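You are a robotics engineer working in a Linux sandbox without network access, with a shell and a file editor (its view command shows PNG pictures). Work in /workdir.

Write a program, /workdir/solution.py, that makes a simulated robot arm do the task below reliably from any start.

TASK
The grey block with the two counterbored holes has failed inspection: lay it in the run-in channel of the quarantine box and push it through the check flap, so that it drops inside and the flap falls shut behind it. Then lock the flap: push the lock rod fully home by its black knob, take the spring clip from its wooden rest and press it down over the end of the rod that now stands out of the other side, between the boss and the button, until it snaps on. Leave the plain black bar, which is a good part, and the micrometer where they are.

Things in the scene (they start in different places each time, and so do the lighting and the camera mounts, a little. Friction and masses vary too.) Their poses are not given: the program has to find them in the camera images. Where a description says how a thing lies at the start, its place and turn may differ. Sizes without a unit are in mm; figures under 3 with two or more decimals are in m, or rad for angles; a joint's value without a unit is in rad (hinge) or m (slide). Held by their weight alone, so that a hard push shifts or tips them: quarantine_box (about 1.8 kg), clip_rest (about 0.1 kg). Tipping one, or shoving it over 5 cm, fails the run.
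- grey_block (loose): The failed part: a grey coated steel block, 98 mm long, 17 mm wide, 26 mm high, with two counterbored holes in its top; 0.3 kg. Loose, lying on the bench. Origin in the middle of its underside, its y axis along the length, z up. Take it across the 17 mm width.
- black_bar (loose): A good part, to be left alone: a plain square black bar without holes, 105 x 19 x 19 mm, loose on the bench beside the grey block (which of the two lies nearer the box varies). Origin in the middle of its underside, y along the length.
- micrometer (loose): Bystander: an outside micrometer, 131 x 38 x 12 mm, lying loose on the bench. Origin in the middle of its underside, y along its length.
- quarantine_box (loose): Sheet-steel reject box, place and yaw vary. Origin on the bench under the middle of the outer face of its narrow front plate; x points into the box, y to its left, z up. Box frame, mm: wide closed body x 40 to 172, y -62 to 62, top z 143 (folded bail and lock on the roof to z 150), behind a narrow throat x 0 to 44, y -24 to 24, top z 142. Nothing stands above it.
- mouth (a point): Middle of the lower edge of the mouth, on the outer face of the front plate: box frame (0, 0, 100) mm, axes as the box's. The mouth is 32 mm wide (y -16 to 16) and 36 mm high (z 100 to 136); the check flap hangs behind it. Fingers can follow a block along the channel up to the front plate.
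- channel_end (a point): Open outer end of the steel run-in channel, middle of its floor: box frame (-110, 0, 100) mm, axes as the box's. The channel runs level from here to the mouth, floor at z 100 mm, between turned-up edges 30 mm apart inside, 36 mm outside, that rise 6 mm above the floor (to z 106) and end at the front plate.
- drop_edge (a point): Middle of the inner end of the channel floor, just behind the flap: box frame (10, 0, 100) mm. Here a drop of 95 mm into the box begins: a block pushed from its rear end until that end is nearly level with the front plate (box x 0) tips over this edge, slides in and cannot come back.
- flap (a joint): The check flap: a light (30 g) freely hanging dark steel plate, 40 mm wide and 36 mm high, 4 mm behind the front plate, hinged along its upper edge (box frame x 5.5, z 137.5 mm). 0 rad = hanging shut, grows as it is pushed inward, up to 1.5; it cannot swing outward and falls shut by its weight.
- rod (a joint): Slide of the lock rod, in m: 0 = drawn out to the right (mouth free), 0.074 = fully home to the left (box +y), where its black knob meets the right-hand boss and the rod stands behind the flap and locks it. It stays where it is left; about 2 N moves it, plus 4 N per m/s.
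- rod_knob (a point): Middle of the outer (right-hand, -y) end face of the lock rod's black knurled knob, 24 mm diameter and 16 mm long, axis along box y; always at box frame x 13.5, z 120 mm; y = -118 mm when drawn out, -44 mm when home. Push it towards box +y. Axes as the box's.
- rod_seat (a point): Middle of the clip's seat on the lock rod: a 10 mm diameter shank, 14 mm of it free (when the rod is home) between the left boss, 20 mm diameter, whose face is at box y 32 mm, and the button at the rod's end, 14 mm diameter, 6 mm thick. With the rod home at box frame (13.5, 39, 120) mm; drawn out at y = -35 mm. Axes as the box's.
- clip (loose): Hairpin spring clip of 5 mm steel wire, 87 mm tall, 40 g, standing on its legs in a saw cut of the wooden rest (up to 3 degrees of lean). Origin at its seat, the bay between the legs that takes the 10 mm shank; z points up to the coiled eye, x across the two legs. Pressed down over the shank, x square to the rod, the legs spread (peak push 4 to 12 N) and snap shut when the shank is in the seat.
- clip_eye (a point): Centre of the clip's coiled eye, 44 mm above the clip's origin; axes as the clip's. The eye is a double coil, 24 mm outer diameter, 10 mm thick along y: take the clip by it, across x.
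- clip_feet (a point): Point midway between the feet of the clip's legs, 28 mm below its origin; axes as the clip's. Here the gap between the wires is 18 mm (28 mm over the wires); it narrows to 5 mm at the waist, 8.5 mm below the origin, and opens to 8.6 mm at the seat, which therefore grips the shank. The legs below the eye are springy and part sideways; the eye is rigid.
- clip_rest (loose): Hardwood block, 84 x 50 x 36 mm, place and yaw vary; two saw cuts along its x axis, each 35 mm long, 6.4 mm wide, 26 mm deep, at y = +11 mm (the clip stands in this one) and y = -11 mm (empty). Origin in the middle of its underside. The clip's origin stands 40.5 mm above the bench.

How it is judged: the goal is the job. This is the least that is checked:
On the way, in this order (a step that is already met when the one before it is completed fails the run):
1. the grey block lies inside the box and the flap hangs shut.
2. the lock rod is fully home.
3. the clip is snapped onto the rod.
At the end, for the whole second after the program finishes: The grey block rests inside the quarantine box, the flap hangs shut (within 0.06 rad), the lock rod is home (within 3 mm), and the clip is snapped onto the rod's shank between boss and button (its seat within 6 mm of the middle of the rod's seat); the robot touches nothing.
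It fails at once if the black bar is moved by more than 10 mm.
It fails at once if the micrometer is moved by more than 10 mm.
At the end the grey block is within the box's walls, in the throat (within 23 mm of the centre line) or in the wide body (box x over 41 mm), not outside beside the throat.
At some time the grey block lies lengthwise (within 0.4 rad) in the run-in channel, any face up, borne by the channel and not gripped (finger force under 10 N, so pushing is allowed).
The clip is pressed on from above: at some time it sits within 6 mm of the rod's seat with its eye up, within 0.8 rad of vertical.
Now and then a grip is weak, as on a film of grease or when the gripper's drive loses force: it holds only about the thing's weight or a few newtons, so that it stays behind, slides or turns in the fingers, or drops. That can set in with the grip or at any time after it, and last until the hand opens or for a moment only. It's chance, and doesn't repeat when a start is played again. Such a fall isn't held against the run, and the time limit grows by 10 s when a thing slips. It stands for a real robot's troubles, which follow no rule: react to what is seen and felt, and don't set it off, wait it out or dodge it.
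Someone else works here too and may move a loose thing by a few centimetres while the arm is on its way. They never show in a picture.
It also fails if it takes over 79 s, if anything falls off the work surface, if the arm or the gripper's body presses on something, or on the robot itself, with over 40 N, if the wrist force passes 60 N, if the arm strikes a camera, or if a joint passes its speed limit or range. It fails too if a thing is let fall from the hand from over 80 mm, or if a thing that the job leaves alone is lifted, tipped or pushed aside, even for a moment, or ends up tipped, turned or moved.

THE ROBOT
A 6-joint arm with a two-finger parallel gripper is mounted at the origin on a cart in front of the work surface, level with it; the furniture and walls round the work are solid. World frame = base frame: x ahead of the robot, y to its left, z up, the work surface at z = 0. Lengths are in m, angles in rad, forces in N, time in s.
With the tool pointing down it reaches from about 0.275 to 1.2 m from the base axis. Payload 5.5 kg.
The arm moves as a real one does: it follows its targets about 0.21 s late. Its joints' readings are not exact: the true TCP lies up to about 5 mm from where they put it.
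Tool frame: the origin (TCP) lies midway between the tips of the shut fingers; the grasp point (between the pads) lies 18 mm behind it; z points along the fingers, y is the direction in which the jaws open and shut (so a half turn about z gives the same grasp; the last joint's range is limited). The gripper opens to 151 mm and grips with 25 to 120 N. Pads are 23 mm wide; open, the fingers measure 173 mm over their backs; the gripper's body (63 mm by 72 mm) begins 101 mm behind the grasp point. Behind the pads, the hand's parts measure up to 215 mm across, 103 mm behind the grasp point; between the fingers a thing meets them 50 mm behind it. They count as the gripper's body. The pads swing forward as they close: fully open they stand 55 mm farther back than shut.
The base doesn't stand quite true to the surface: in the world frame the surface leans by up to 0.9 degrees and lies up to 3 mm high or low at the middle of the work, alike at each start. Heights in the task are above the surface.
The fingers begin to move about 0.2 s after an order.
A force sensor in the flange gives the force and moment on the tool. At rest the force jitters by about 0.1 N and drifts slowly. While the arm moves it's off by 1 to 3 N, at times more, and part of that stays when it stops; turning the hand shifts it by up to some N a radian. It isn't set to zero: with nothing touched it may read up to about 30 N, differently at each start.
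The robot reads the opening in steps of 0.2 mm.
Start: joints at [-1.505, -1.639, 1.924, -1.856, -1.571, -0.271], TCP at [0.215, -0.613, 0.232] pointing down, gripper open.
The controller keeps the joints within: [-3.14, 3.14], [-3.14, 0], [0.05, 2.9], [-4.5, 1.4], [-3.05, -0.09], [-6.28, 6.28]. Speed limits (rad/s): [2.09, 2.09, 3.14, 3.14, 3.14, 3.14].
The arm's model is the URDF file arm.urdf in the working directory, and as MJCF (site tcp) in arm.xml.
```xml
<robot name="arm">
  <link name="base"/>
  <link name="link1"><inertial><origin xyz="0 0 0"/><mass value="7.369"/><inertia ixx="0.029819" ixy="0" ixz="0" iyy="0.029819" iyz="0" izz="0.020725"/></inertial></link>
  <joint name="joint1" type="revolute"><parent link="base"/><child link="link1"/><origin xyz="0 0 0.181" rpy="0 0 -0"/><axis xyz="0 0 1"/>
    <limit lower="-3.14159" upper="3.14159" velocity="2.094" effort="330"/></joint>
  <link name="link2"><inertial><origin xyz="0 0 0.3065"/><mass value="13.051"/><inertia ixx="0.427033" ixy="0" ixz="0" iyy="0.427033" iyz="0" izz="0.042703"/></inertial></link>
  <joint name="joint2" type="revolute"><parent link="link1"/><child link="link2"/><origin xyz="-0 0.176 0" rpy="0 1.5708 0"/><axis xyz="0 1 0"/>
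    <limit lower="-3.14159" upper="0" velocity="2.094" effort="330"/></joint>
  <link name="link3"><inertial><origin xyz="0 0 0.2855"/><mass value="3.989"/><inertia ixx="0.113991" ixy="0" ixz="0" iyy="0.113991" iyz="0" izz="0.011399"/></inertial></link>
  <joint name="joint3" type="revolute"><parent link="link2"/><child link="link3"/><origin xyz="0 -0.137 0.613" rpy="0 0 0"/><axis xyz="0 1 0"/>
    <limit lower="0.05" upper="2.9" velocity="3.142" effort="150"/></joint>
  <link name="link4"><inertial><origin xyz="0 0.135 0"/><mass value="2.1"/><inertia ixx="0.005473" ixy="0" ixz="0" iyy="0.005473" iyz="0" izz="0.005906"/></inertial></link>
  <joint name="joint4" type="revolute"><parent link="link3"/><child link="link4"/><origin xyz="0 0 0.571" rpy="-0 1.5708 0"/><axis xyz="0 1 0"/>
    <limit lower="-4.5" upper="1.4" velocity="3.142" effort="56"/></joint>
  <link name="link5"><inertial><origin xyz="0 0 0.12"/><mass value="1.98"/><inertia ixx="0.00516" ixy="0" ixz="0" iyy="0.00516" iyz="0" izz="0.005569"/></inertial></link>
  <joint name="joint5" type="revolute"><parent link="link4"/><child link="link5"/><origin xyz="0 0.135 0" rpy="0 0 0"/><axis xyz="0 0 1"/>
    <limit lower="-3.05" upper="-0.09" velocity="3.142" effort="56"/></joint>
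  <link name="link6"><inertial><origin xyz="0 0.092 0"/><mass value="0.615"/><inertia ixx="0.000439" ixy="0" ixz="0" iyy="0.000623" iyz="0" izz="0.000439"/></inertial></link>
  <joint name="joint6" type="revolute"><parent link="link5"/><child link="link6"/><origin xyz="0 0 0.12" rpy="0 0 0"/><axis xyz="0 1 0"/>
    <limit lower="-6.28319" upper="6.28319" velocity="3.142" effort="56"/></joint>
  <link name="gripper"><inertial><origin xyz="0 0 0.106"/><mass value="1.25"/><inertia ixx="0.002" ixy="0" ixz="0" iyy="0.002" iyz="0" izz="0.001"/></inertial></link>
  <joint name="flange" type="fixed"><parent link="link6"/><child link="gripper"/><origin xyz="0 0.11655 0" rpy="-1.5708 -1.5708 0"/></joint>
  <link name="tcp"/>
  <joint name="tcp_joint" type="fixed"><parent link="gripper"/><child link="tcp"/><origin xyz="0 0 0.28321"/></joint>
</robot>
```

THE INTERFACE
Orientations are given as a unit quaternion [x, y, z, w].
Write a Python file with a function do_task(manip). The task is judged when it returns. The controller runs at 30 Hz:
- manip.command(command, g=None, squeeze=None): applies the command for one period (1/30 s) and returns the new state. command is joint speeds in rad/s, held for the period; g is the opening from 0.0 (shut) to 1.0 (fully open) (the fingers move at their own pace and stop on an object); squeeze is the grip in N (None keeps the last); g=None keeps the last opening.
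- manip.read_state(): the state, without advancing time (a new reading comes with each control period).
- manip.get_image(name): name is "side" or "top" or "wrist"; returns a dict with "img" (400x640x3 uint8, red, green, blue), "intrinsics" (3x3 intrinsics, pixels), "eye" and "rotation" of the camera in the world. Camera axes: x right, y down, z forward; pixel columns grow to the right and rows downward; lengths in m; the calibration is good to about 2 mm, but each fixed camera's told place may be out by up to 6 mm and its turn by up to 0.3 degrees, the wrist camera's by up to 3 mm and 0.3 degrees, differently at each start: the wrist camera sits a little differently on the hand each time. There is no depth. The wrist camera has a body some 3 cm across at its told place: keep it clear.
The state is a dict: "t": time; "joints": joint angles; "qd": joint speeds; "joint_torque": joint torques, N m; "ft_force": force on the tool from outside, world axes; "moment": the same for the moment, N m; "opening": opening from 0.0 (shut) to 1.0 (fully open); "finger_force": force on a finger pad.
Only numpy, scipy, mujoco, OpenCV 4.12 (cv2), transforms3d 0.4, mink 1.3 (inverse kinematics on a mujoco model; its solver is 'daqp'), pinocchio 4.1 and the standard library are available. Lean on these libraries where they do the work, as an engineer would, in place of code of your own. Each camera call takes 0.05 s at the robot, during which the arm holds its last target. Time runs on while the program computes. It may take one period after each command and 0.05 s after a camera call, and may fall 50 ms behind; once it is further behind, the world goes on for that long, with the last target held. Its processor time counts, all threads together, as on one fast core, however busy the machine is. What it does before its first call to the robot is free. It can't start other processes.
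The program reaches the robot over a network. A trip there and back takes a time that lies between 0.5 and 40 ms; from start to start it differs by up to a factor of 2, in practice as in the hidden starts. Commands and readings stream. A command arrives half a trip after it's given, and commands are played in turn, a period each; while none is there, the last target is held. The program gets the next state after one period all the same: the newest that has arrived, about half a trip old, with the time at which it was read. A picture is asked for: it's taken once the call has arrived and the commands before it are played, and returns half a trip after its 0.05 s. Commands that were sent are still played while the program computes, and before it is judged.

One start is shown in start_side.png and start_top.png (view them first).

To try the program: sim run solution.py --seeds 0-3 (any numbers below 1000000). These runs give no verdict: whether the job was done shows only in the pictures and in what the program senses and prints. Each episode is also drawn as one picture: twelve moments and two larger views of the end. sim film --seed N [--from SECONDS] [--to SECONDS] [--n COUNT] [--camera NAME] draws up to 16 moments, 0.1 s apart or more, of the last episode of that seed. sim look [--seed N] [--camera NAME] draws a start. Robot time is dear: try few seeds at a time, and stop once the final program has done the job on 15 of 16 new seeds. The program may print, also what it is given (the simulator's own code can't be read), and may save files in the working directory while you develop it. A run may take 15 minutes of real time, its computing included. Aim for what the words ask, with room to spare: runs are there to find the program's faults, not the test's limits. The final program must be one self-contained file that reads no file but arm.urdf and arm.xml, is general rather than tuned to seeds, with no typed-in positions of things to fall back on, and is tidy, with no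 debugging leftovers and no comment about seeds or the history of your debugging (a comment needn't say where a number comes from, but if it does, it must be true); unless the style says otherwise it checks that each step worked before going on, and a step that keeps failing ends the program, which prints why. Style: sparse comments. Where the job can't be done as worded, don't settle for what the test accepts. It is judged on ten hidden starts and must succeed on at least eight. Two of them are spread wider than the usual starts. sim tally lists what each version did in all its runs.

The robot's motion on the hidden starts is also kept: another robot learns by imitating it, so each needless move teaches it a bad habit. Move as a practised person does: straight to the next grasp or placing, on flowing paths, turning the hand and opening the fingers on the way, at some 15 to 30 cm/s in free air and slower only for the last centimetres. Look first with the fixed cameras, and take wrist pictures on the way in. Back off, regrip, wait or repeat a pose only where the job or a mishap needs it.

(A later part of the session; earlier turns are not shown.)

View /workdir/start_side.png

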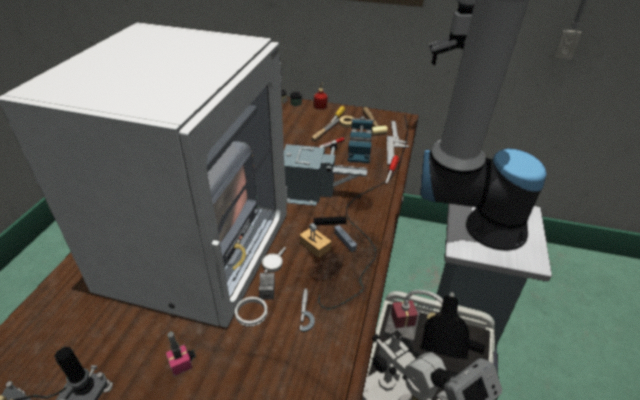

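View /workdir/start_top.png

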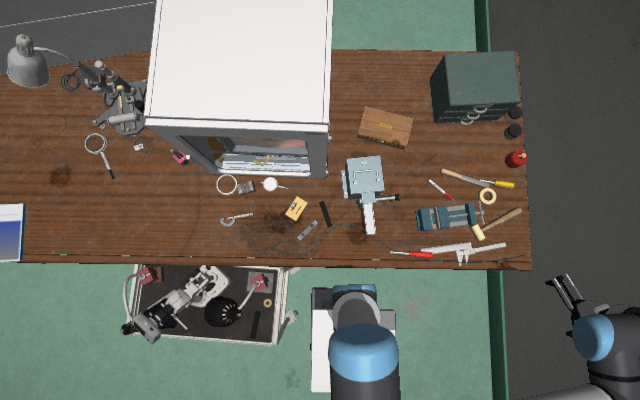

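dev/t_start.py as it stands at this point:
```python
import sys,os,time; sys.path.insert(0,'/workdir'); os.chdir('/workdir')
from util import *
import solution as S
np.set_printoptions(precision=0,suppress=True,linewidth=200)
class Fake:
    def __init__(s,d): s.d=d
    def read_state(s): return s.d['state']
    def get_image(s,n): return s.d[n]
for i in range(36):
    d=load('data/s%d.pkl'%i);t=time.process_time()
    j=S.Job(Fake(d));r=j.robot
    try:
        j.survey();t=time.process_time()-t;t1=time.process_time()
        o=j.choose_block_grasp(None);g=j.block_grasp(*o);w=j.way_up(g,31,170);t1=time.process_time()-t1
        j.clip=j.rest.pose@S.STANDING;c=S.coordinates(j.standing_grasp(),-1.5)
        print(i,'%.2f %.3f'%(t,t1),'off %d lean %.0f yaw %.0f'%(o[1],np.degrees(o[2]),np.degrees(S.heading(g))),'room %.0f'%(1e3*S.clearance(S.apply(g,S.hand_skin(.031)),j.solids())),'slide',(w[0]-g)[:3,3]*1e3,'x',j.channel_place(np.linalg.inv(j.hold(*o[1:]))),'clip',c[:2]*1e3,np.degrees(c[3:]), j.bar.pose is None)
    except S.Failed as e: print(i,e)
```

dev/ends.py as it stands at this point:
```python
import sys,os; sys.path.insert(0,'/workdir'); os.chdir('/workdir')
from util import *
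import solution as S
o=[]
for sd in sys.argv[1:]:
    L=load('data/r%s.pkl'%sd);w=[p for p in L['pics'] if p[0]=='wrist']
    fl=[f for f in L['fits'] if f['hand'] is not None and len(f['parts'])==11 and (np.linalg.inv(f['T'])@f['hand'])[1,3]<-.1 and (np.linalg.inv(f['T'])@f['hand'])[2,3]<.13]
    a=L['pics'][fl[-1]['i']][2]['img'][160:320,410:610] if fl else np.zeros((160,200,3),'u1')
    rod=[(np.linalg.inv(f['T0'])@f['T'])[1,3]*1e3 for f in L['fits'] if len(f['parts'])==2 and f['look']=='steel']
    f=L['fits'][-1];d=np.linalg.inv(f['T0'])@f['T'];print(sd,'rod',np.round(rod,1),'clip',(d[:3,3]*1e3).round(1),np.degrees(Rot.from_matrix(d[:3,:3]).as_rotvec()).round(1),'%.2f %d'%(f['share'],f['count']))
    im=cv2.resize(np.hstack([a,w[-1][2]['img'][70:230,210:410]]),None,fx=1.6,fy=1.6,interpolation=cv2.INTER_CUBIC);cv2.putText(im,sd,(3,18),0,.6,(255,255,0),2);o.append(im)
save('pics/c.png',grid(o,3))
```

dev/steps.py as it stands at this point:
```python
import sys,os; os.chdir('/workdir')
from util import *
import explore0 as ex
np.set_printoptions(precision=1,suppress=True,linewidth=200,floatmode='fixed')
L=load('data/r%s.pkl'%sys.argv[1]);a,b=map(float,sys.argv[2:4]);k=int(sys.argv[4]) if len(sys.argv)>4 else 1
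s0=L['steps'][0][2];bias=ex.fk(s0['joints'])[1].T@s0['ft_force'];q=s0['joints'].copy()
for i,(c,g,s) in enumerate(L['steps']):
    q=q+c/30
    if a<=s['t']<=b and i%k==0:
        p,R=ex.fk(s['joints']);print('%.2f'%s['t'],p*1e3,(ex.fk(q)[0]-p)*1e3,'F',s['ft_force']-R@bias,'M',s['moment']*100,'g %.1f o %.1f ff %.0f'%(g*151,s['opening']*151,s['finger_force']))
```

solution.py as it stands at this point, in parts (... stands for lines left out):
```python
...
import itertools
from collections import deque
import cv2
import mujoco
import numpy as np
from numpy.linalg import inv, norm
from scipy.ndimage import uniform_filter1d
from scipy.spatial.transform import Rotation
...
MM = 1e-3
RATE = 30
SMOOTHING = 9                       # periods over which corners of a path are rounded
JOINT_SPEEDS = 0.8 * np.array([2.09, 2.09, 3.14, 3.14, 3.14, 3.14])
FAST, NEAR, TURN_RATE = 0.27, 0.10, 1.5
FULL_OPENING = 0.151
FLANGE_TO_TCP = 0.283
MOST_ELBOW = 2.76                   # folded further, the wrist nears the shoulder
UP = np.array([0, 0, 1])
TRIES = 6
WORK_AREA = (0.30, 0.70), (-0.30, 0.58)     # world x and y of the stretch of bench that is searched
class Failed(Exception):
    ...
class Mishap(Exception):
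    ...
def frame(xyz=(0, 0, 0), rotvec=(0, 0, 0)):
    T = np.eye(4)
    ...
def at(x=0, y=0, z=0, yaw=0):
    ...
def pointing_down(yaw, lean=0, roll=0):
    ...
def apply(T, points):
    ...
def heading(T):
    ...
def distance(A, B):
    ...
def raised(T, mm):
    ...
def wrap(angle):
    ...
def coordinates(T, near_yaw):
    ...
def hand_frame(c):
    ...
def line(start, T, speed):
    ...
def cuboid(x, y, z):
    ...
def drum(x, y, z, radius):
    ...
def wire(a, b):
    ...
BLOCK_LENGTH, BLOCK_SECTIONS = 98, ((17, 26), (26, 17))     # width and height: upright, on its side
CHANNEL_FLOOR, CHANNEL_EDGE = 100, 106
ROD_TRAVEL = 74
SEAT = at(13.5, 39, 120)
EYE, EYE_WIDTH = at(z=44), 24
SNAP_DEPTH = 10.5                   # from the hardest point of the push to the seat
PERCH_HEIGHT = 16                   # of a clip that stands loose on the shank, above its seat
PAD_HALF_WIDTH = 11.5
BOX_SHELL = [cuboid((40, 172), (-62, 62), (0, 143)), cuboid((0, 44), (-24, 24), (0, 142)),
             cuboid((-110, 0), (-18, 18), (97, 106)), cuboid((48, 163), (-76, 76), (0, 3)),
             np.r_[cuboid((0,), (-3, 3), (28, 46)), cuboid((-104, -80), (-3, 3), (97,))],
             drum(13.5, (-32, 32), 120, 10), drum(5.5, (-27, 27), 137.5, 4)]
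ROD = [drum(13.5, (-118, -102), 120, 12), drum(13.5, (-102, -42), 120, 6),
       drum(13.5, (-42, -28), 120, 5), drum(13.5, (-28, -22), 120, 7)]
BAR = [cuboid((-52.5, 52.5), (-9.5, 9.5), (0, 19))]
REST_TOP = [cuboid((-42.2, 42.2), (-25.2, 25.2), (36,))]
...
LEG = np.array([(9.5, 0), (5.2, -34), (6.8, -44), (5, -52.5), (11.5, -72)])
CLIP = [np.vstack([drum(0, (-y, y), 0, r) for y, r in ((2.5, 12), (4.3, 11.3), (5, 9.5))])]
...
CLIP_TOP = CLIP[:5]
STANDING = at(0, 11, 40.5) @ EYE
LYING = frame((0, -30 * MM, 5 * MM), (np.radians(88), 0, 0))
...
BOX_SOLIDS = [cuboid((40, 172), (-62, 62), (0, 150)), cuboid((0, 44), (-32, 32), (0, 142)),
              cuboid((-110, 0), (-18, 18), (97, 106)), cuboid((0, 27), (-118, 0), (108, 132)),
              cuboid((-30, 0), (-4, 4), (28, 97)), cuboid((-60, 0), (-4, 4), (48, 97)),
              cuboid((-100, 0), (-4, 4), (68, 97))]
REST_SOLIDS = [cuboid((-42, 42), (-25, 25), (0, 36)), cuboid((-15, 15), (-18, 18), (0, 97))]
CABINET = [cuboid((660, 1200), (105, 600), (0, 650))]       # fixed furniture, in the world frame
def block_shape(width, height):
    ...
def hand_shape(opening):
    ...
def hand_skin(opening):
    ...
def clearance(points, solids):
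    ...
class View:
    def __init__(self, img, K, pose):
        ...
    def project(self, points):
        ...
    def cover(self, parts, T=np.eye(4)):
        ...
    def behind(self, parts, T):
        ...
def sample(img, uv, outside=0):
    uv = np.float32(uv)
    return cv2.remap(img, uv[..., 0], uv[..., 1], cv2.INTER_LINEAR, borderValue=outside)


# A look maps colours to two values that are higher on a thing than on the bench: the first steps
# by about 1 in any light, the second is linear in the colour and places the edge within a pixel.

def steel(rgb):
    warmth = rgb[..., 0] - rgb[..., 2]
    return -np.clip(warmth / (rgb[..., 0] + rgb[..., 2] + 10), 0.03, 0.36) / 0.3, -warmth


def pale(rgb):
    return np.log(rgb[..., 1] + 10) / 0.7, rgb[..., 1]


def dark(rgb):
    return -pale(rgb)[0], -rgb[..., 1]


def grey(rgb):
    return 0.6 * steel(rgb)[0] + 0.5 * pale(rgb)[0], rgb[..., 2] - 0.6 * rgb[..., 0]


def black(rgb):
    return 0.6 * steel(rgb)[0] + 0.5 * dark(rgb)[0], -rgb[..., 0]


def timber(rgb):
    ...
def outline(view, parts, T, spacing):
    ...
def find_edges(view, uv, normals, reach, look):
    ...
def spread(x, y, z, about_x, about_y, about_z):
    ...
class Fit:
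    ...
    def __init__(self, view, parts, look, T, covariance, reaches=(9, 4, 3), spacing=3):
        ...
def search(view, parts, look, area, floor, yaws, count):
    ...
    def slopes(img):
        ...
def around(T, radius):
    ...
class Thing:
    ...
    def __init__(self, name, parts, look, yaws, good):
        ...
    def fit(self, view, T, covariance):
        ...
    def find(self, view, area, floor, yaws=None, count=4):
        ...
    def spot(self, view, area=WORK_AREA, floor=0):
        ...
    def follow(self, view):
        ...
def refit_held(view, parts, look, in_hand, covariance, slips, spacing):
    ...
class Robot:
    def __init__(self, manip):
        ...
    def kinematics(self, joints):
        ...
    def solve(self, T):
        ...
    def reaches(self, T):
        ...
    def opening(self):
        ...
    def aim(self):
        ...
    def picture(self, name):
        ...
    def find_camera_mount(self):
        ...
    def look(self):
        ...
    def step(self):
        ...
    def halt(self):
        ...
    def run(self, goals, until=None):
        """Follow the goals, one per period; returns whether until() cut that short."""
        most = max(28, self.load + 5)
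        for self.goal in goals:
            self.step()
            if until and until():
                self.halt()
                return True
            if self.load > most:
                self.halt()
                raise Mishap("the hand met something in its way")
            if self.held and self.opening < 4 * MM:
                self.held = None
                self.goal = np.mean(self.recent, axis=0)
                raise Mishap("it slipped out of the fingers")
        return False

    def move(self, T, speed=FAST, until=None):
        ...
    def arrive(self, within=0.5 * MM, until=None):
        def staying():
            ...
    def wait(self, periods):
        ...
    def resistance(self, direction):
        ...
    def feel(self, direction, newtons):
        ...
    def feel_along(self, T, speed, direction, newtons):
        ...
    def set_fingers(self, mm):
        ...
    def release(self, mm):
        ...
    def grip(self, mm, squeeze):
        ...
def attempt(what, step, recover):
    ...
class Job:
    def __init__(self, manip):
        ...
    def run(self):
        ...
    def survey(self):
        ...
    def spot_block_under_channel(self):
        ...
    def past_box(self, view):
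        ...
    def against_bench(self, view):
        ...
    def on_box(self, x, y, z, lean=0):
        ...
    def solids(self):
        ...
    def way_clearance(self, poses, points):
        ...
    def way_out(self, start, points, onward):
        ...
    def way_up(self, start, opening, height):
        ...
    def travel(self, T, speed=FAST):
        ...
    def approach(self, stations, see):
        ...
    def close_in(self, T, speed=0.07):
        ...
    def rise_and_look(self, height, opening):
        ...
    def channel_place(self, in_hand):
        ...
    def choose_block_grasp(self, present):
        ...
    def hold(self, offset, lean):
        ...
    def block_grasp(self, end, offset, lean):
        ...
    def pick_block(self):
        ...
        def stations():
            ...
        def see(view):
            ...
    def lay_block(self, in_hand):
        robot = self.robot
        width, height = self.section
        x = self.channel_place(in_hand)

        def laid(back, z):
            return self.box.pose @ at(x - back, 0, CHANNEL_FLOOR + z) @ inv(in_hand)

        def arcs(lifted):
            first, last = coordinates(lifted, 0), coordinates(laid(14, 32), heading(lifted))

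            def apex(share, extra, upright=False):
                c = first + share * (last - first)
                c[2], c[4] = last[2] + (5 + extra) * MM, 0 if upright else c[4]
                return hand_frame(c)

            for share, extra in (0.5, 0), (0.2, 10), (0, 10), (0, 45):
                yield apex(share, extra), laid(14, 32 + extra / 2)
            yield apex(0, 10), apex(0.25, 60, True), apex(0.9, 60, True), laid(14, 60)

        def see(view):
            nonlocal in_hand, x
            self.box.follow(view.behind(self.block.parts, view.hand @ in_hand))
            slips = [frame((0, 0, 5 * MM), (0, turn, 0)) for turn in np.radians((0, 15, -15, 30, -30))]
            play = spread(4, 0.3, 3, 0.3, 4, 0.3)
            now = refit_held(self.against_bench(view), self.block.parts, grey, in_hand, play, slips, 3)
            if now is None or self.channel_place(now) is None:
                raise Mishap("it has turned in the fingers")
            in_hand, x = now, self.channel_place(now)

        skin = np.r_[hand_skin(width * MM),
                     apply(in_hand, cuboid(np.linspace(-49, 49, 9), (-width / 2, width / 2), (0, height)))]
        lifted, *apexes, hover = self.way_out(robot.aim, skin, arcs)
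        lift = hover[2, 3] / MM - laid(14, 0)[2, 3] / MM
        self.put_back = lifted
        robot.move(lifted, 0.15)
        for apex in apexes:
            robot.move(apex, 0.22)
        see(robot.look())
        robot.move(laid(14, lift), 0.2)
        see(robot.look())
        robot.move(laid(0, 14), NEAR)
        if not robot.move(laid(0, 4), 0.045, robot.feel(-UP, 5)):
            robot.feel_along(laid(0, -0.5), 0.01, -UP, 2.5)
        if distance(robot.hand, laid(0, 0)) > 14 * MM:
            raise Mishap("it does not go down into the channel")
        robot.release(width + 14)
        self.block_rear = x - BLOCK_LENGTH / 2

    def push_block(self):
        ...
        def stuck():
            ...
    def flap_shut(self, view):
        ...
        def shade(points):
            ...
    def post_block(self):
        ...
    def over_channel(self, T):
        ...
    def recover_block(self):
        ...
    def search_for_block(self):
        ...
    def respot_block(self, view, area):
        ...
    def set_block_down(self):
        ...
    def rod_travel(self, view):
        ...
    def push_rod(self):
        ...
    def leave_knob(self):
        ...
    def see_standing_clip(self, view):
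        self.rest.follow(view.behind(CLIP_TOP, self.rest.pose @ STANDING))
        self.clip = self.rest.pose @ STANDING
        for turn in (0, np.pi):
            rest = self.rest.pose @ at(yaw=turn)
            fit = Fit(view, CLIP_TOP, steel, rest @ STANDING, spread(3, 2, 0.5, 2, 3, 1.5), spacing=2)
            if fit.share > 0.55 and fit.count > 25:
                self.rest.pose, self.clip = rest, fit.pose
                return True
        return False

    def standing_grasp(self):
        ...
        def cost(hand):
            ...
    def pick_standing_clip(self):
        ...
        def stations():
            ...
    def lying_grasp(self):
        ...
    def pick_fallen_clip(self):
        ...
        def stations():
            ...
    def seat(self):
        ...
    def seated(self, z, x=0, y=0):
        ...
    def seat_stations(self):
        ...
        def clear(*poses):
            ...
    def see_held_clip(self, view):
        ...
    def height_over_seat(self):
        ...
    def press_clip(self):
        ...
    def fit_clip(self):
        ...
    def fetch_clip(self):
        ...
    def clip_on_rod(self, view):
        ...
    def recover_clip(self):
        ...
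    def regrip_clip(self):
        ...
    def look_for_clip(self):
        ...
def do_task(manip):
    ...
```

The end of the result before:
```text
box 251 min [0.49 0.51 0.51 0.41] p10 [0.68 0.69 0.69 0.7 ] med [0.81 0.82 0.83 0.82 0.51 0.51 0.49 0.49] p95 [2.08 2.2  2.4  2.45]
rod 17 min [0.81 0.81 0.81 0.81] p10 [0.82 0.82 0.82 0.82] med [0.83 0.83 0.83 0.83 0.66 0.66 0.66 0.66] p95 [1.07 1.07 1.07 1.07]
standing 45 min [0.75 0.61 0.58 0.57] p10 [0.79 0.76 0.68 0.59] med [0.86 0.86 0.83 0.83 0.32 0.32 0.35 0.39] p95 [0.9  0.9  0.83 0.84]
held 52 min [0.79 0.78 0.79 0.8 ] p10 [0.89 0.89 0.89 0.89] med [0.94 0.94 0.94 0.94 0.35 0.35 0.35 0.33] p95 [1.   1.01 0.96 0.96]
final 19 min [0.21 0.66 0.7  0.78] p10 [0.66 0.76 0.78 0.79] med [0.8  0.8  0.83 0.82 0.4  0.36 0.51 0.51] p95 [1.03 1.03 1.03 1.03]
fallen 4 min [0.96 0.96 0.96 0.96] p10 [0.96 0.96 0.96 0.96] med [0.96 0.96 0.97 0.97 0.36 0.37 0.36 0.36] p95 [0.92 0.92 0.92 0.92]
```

```bash
cd /workdir && python3 - <<'E'
s=open('solution.py').read()
def rep(a,b):
    global s
    assert s.count(a)==1,a
    s=s.replace(a,b)
rep("def steel(rgb):","def colourless(rgb):")
rep('''def grey(rgb):
    return 0.6 * steel(rgb)[0]''','''def steel(rgb):
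    kind, linear = colourless(rgb)
    return kind + 0.25 * pale(rgb)[0], linear


def grey(rgb):
    return 0.6 * colourless(rgb)[0]''')
rep("0.6 * steel(rgb)[0] + 0.5 * dark","0.6 * colourless(rgb)[0] + 0.5 * dark")
rep("Fit(view, CLIP_TOP, steel, rest","Fit(view, CLIP_TOP, colourless, rest")
rep('''                self.goal = np.mean(self.recent, axis=0)
                raise''','''                self.goal = np.mean(self.recent, axis=0)
                if self.goal[2] < self.hand[2, 3] - 3 * MM:
                    self.halt()
                raise''')
rep('''        robot.move(laid(0, 14), NEAR)
        if not robot.move(laid(0, 4), 0.045, robot.feel(-UP, 5)):
''','''        if not (robot.move(laid(0, 14), NEAR, robot.feel(-UP, 12))
                or robot.move(laid(0, 4), 0.045, robot.feel(-UP, 5))):
''')
open('solution.py','w').write(s)
E
OMP_NUM_THREADS=1 python3 dev/t_start.py | cut -d' ' -f1,4- > /tmp/d.txt; diff /tmp/c.txt /tmp/d.txt; cd dev; python3 ends.py 15; python3 show.py 15 q; python3 steps.py 14 8.2 9.3 2
```

View /workdir/pics/b.png

View /workdir/pics/film_67_15.png

```text
33c33
< 32 off -28 lean 0 yaw -159 room 14 slide [ 0.  0. 45.] x -58 clip [471. 385.] [-88.   0.   0.] False
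---
> 32 off -28 lean 0 yaw -159 room 14 slide [-13.  15.  25.] x -58 clip [471. 385.] [-88.   0.   0.] False
15 rod [-0.5] clip [-0.1 -2.3 -0.2] [12.2 -5.5  0.2] 0.91 40
8.23 [ 508.2 -168.2  164.6] [-10.4 -20.2  -7.7] F [-0.6  5.6 -2.9] M [-7.6  4.9  6.7] g 21.0 o 12.8 ff 62
8.30 [ 504.5 -175.2  162.4] [ -6.5 -15.9 -10.5] F [ 0.6  5.3 -1.6] M [-16.1   9.1   8.9] g 21.0 o 12.8 ff 62
8.37 [ 501.9 -181.0  159.3] [ -1.8 -10.5 -13.6] F [-0.6  4.9 -1.1] M [-19.4  12.2   7.0] g 21.0 o 16.7 ff 7
8.43 [ 500.7 -185.4  155.3] [  1.9  -6.0 -16.0] F [0.1 5.7 0.4] M [-16.2   9.4   8.1] g 0.0 o 20.9 ff 0
8.50 [ 500.9 -188.0  150.5] [  4.2  -3.1 -17.4] F [1.4 6.1 1.2] M [-13.6   4.5   8.3] g 0.0 o 20.9 ff 0
8.57 [ 502.0 -189.5  145.0] [  4.9  -1.5 -17.4] F [ 1.8  6.1 -1.6] M [-7.6  0.9  9.2] g 0.0 o 20.9 ff 0
8.63 [ 503.5 -190.2  139.3] [  4.7  -0.6 -16.3] F [ 0.3  5.8 -0.7] M [-5.7 -5.7  7.4] g 0.0 o 17.3 ff 0
8.70 [ 505.1 -190.6  133.8] [  3.9  -0.2 -14.7] F [1.7 6.1 0.7] M [-4.8 -8.6  7.2] g 0.0 o 6.7 ff 0
8.77 [ 506.5 -190.7  128.7] [  2.6  -0.0 -11.1] F [ 1.8  5.9 -0.2] M [ -2.6 -10.4   7.6] g 1.4 o 0.2 ff 0
8.83 [ 507.5 -190.8  124.6] [ 1.6  0.1 -4.6] F [-12.0   8.9  36.8] M [ 74.3 532.4   5.6] g 1.4 o 0.0 ff 20
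8.90 [ 509.0 -192.1  124.1] [-1.5  1.3  1.3] F [-9.0  6.6 37.5] M [ 24.9 440.2   7.0] g 8.0 o 0.0 ff 19
8.97 [ 509.3 -192.1  124.5] [-1.8  1.3  4.4] F [-1.7  8.5 23.8] M [ 83.7 133.8   5.2] g 8.0 o 1.2 ff 13
9.03 [ 509.0 -191.5  125.5] [-1.5  0.7  9.9] F [3.9 6.8 2.6] M [  8.8 -89.0   7.5] g 8.0 o 1.4 ff 2
9.10 [ 507.8 -190.9  127.3] [-0.4  0.1 17.3] F [ 1.0  6.6 -2.1] M [ 0.8 -3.1  8.3] g 8.0 o 5.3 ff 0
9.17 [ 507.5 -190.7  131.8] [-0.0 -0.1 22.8] F [ 2.4  6.7 -1.2] M [-1.5 -5.7  8.7] g 45.0 o 7.9 ff 0
9.23 [ 507.5 -190.8  138.5] [-0.0 -0.1 24.0] F [ 1.1  5.6 -1.0] M [-1.2 -6.5  8.8] g 45.0 o 7.9 ff 0
9.30 [ 507.6 -190.9  146.2] [-0.1  0.1 21.3] F [0.2 6.9 0.0] M [-2.9 -8.7  6.6] g 45.0 o 7.9 ff 0
```

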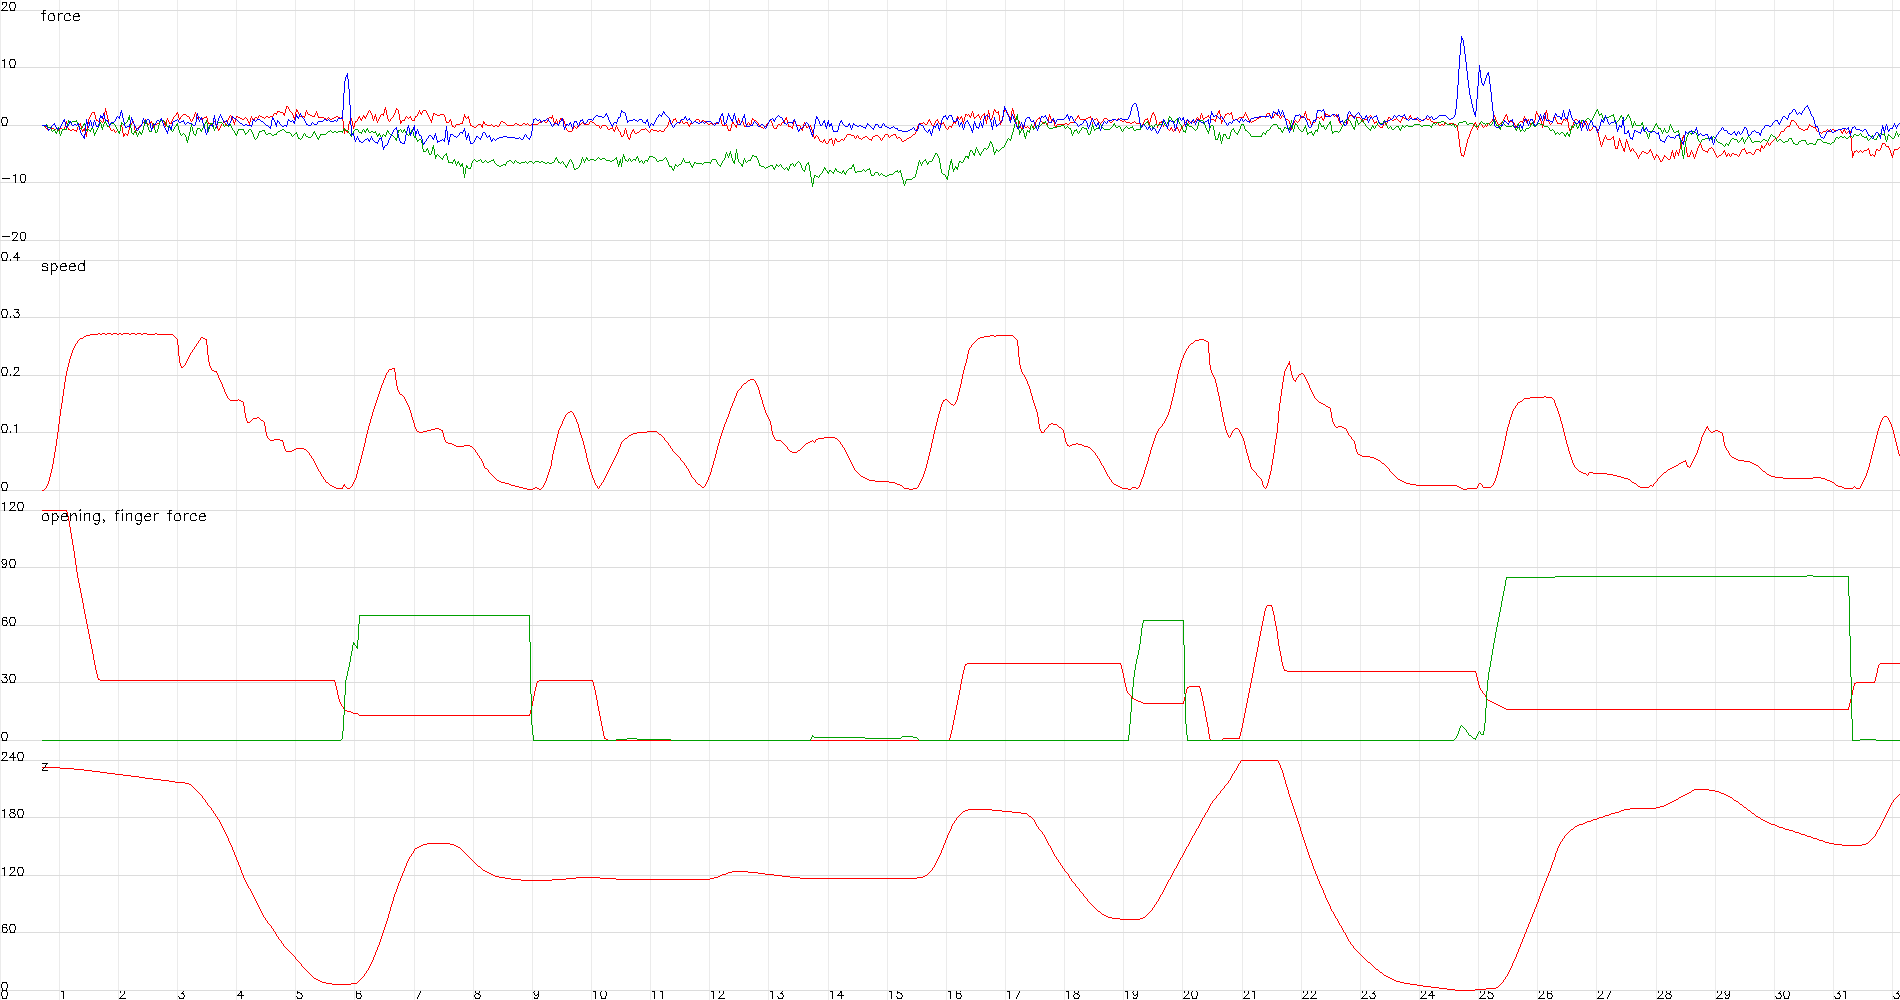

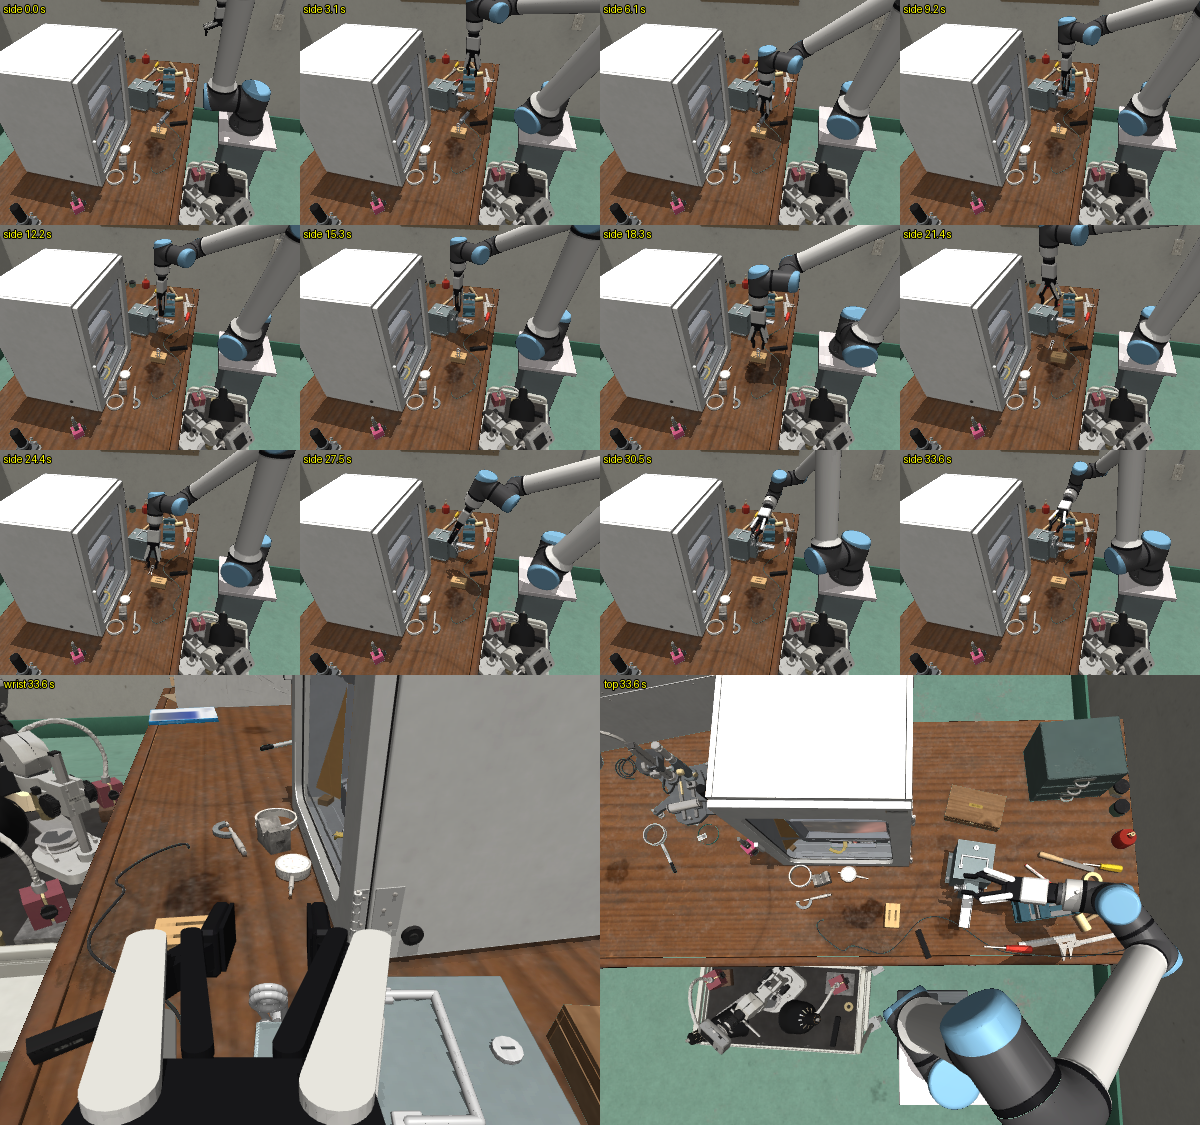

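```bash
cd /workdir && sed -i 's/if self.held and self.opening < 4 \* MM:/if self.held and self.opening < 0.4 * self.held:/' solution.py && grep -n "0.4 \* self.held" solution.py && md5sum solution.py && sim run solution.py --seeds 100-103
```

```text
517:            if self.held and self.opening < 0.4 * self.held:
dc8c6101c9acfbbd7fdfc7111a220825  solution.py
seed 100: ran (26.69 s, 0.72 s of it while the program computed)
  peaks (forces smoothed over 0.04 s; joint_speed as a share of its limit): {'wrist_N': 16.47, 'joint_speed': 0.45}
  printed:
    Done: the block is in the box, the rod is home and the clip is on.
seed 101: ran (25.01 s, 0.59 s of it while the program computed)
  peaks (forces smoothed over 0.04 s; joint_speed as a share of its limit): {'wrist_N': 11.19, 'joint_speed': 0.39}
  printed:
    Done: the block is in the box, the rod is home and the clip is on.
seed 102: ran (26.92 s, 0.59 s of it while the program computed)
  peaks (forces smoothed over 0.04 s; joint_speed as a share of its limit): {'wrist_N': 9.82, 'joint_speed': 0.36}; upsets: ['grey_block was moved 26 mm at 3.8 s']
  printed:
    Done: the block is in the box, the rod is home and the clip is on.
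seed 103: ran (27.22 s, 0.62 s of it while the program computed)
  peaks (forces smoothed over 0.04 s; joint_speed as a share of its limit): {'wrist_N': 7.93, 'joint_speed': 0.27}; upsets: ['grey_block was moved 18 mm at 3.5 s']
  printed:
    Done: the block is in the box, the rod is home and the clip is on.
seed 100 drawn, picture: /workdir/pics/film_71_100.png
seed 101 drawn, picture: /workdir/pics/film_71_101.png
seed 102 drawn, picture: /workdir/pics/film_71_102.png
seed 103 drawn, picture: /workdir/pics/film_71_103.png
4 run
```

```bash
cd /workdir && cat > dev/sheet.py <<'E'
import sys,glob,cv2,numpy as np,os
o=[]
for s in sys.argv[1:]:
    f=max(glob.glob('/workdir/pics/film_*_%s.png'%s),key=os.path.getmtime);im=cv2.imread(f)[675:]
    im=np.hstack([im[40:340,100:500],im[130:330,690:1090].repeat(1,0)[:300] if False else cv2.resize(im[120:320,760:1060],(450,300),interpolation=cv2.INTER_CUBIC)]);cv2.putText(im,s,(5,25),0,.8,(0,255,255),2);o.append(im)
cv2.imwrite('/workdir/pics/c.png',np.vstack([np.hstack(o[i:i+2]) for i in range(0,len(o),2)]))
E
python3 dev/sheet.py 100 101 102 103
```

View /workdir/pics/c.png

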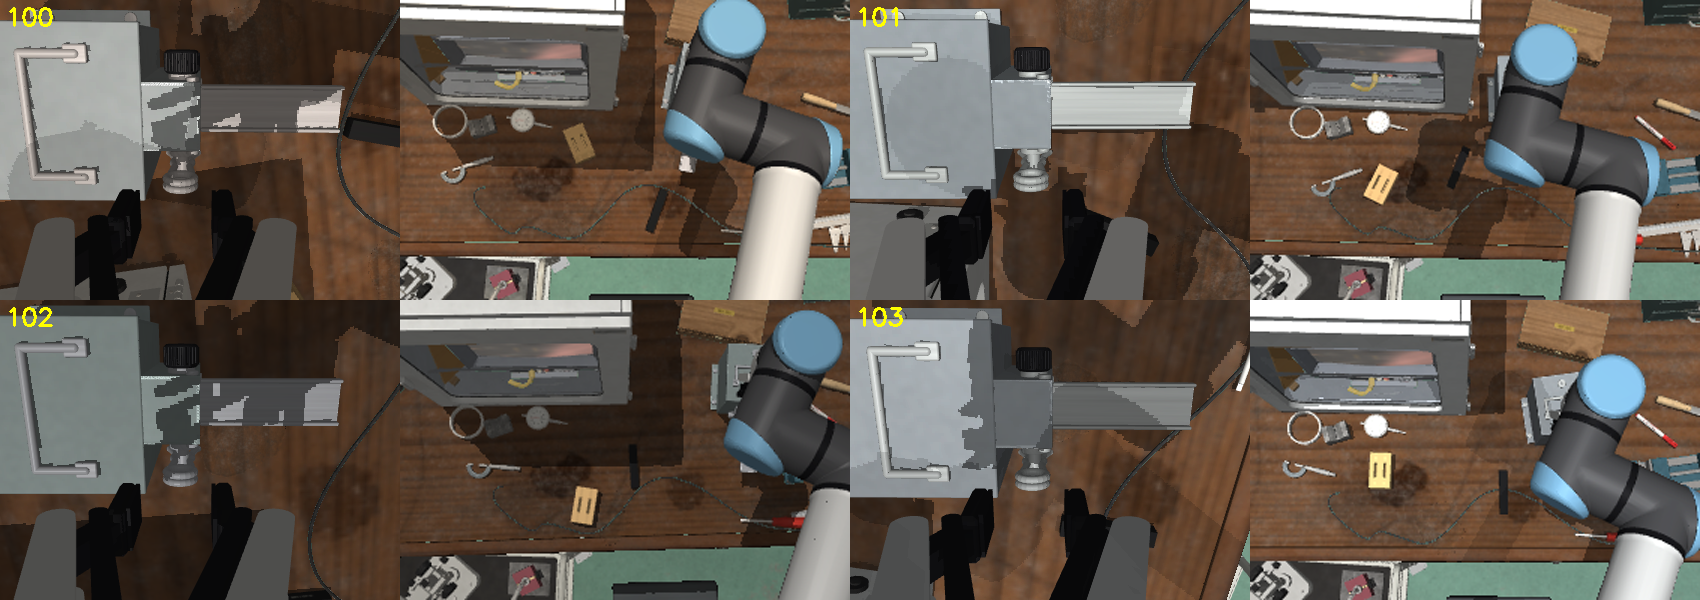

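```bash
cd /workdir && sim run solution.py --seeds 104-107 | grep -v drawn; python3 dev/sheet.py 104 105 106 107
```

View /workdir/pics/c.png

```text
seed 104: ran (26.42 s, 0.62 s of it while the program computed)
  peaks (forces smoothed over 0.04 s; joint_speed as a share of its limit): {'wrist_N': 10.32, 'joint_speed': 0.39}
  printed:
    Done: the block is in the box, the rod is home and the clip is on.
seed 105: ran (26.33 s, 0.61 s of it while the program computed)
  peaks (forces smoothed over 0.04 s; joint_speed as a share of its limit): {'wrist_N': 9.52, 'joint_speed': 0.3}; upsets: ['grey_block was moved 29 mm at 4.1 s']
  printed:
    Done: the block is in the box, the rod is home and the clip is on.
seed 106: ran (28.29 s, 0.61 s of it while the program computed)
  peaks (forces smoothed over 0.04 s; joint_speed as a share of its limit): {'wrist_N': 9.15, 'joint_speed': 0.27}
  printed:
    Done: the block is in the box, the rod is home and the clip is on.
seed 107: ran (25.29 s, 0.61 s of it while the program computed)
  peaks (forces smoothed over 0.04 s; joint_speed as a share of its limit): {'wrist_N': 9.25, 'joint_speed': 0.28}
  printed:
    Done: the block is in the box, the rod is home and the clip is on.
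4 run
```

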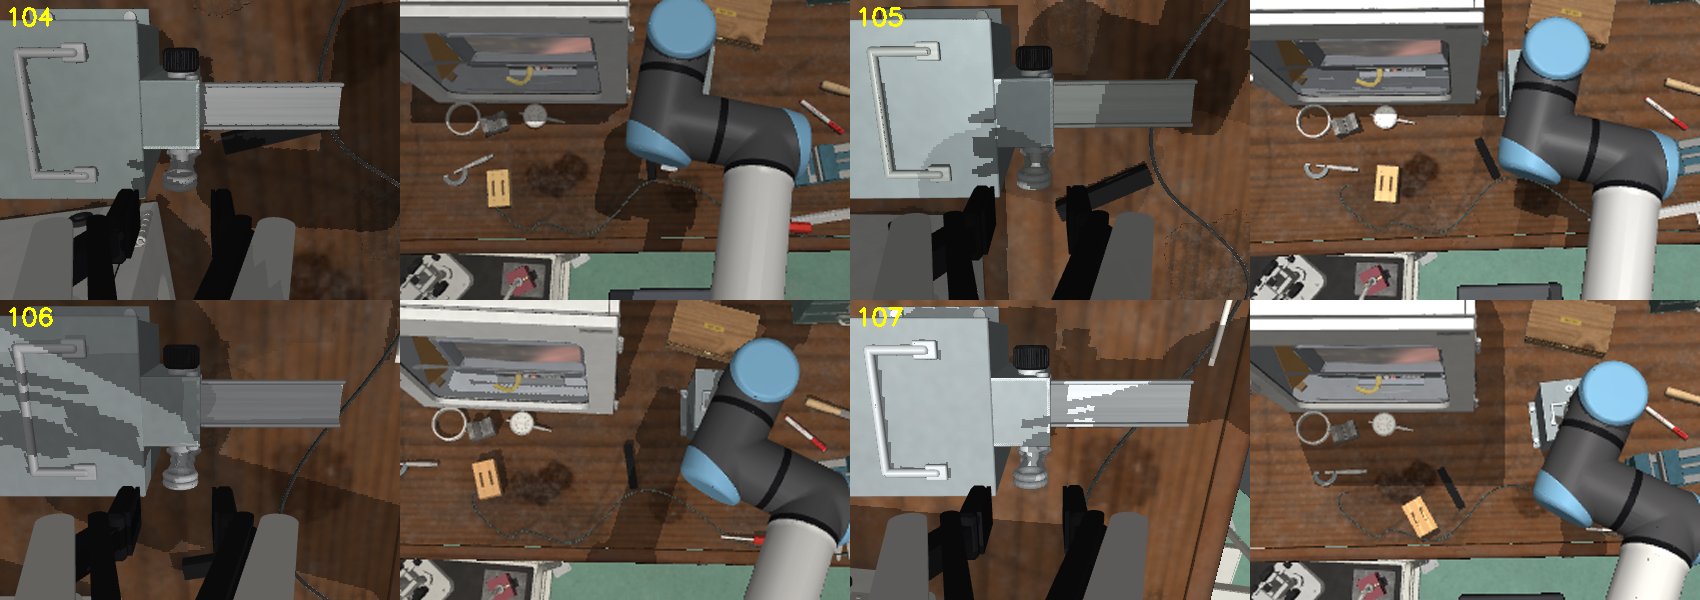

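```bash
cd /workdir && sim run solution.py --seeds 108-111 | grep -v drawn; python3 dev/sheet.py 108 109 110 111
```

View /workdir/pics/c.png

```text
seed 108: ran (26.09 s, 0.58 s of it while the program computed)
  peaks (forces smoothed over 0.04 s; joint_speed as a share of its limit): {'wrist_N': 9.62, 'joint_speed': 0.39}; upsets: ['grey_block was moved 27 mm at 4.0 s']
  printed:
    Done: the block is in the box, the rod is home and the clip is on.
seed 109: ran (26.77 s, 0.6 s of it while the program computed)
  peaks (forces smoothed over 0.04 s; joint_speed as a share of its limit): {'wrist_N': 11.33, 'joint_speed': 0.41}
  printed:
    Done: the block is in the box, the rod is home and the clip is on.
seed 110: ran (26.94 s, 0.59 s of it while the program computed)
  peaks (forces smoothed over 0.04 s; joint_speed as a share of its limit): {'wrist_N': 11.47, 'joint_speed': 0.44}
  printed:
    Done: the block is in the box, the rod is home and the clip is on.
seed 111: ran (26.11 s, 0.58 s of it while the program computed)
  peaks (forces smoothed over 0.04 s; joint_speed as a share of its limit): {'wrist_N': 8.31, 'joint_speed': 0.35}
  printed:
    Done: the block is in the box, the rod is home and the clip is on.
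4 run
```

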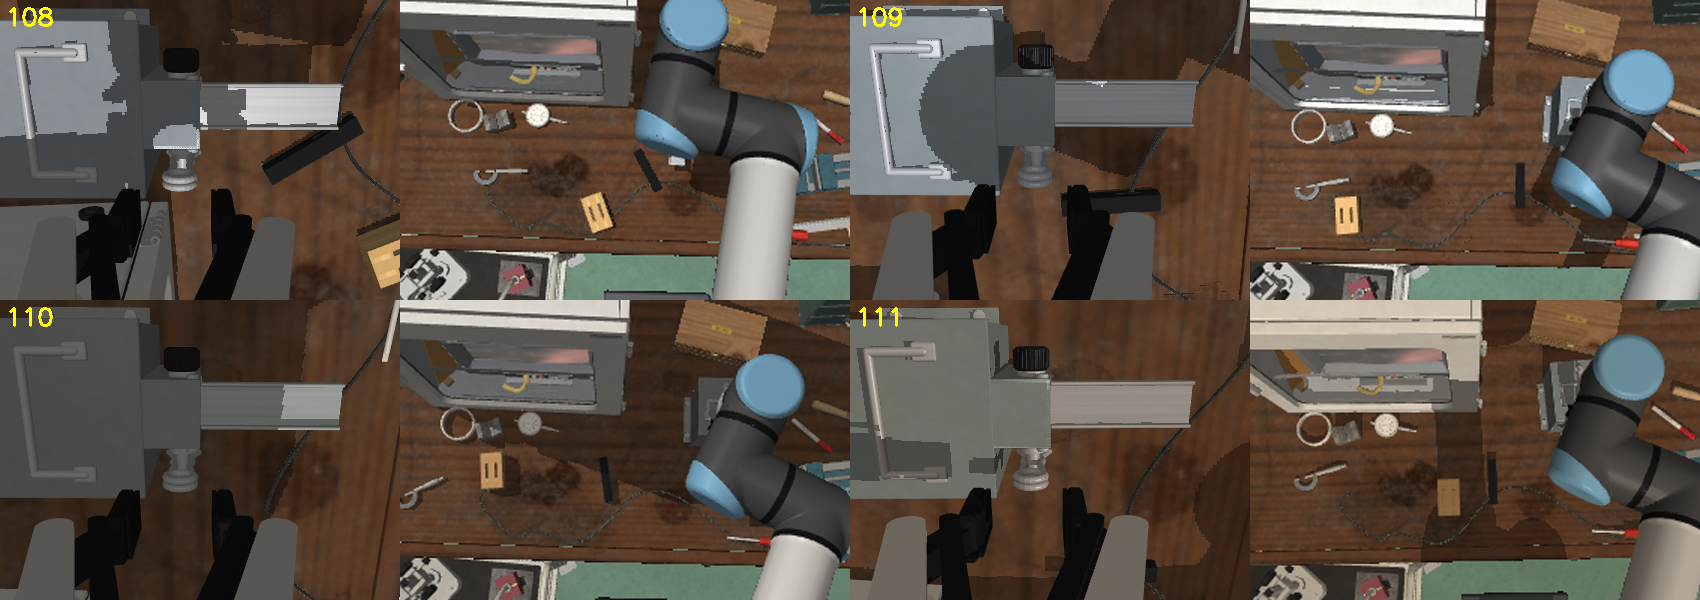

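```bash
cd /workdir && sim run solution.py --seeds 112-115 | grep -v drawn; python3 dev/sheet.py 112 113 114 115; sim tally; md5sum solution.py
```

View /workdir/pics/c.png

```text
seed 112: ran (27.54 s, 0.59 s of it while the program computed)
  peaks (forces smoothed over 0.04 s; joint_speed as a share of its limit): {'wrist_N': 10.64, 'joint_speed': 0.46}
  printed:
    Done: the block is in the box, the rod is home and the clip is on.
seed 113: ran (26.57 s, 0.62 s of it while the program computed)
  peaks (forces smoothed over 0.04 s; joint_speed as a share of its limit): {'wrist_N': 15.28, 'joint_speed': 0.45}
  printed:
    Done: the block is in the box, the rod is home and the clip is on.
seed 114: ran (24.91 s, 0.61 s of it while the program computed)
  peaks (forces smoothed over 0.04 s; joint_speed as a share of its limit): {'wrist_N': 11.88, 'joint_speed': 0.41}
  printed:
    Done: the block is in the box, the rod is home and the clip is on.
seed 115: ran (25.49 s, 0.62 s of it while the program computed)
  peaks (forces smoothed over 0.04 s; joint_speed as a share of its limit): {'wrist_N': 10.1, 'joint_speed': 0.28}
  printed:
    Done: the block is in the box, the rod is home and the clip is on.
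4 run
version 1, dev/cap.py: 2 runs, on seeds 0-1; peak wrist force 0 N, highest fall 0 mm, largest shift of a thing to be left alone 0 mm
version 2, dev/cap.py: 36 runs, on seeds 0-35; peak wrist force 0 N, highest fall 0 mm, largest shift of a thing to be left alone 0 mm
version 3, dev/explore.py: 1 runs, on seeds 0; peak wrist force 2 N, highest fall 0 mm, largest shift of a thing to be left alone 0 mm
version 4, dev/cal.py: 1 runs, on seeds 0; peak wrist force 3 N, highest fall 0 mm, largest shift of a thing to be left alone 0 mm
version 5, dev/run.py: 10 runs, on seeds 0-1,3,8,11,21; peak wrist force 58 N, highest fall 35 mm, largest shift of a thing to be left alone 0 mm
version 6, dev/run.py: 7 runs, on seeds 2,8,11,16,21,26,35; peak wrist force 34 N, highest fall 27 mm, largest shift of a thing to be left alone 0 mm
version 7, dev/slip.py: 10 runs, on seeds 4-7,9-10,12-15; peak wrist force 37 N, highest fall 55 mm, largest shift of a thing to be left alone 1 mm
version 8, solution.py as it stands: 16 runs, on seeds 100-115; peak wrist force 16 N, highest fall 27 mm, largest shift of a thing to be left alone 0 mm
dc8c6101c9acfbbd7fdfc7111a220825  solution.py
```

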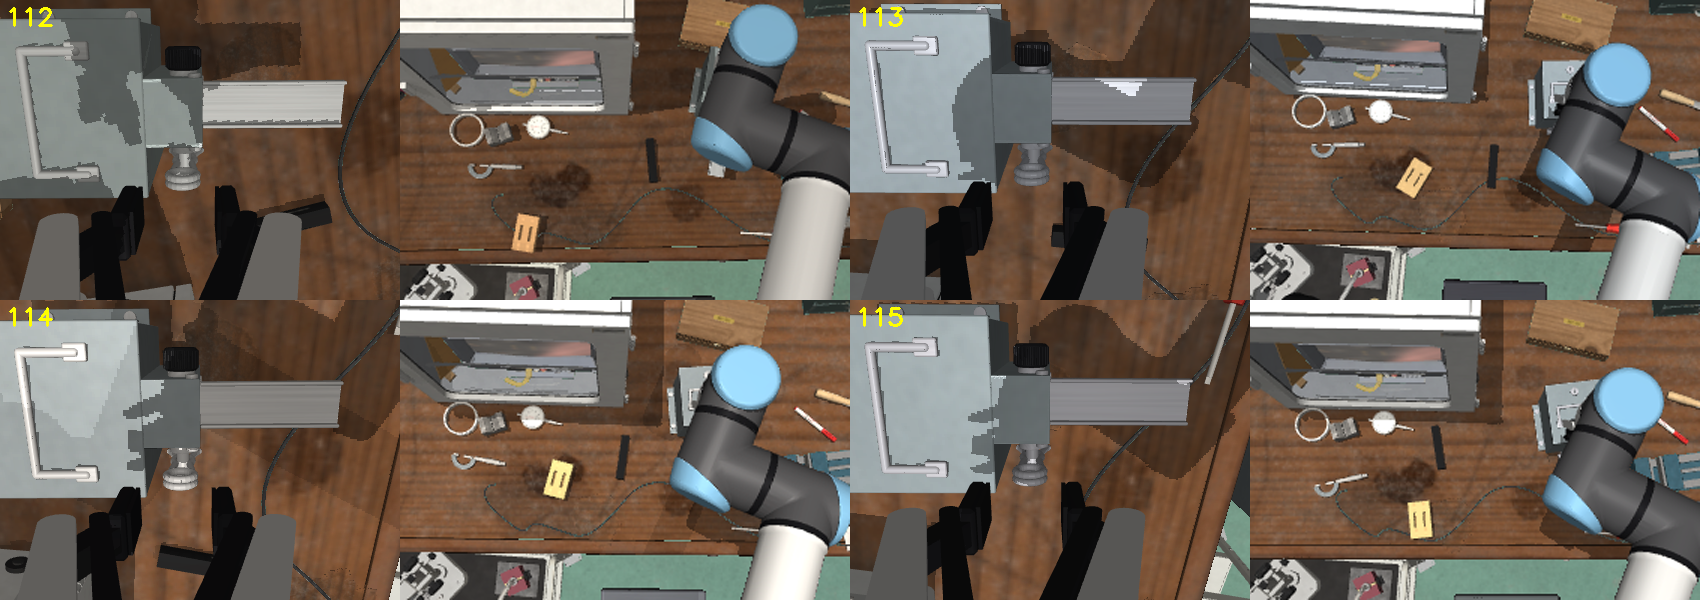

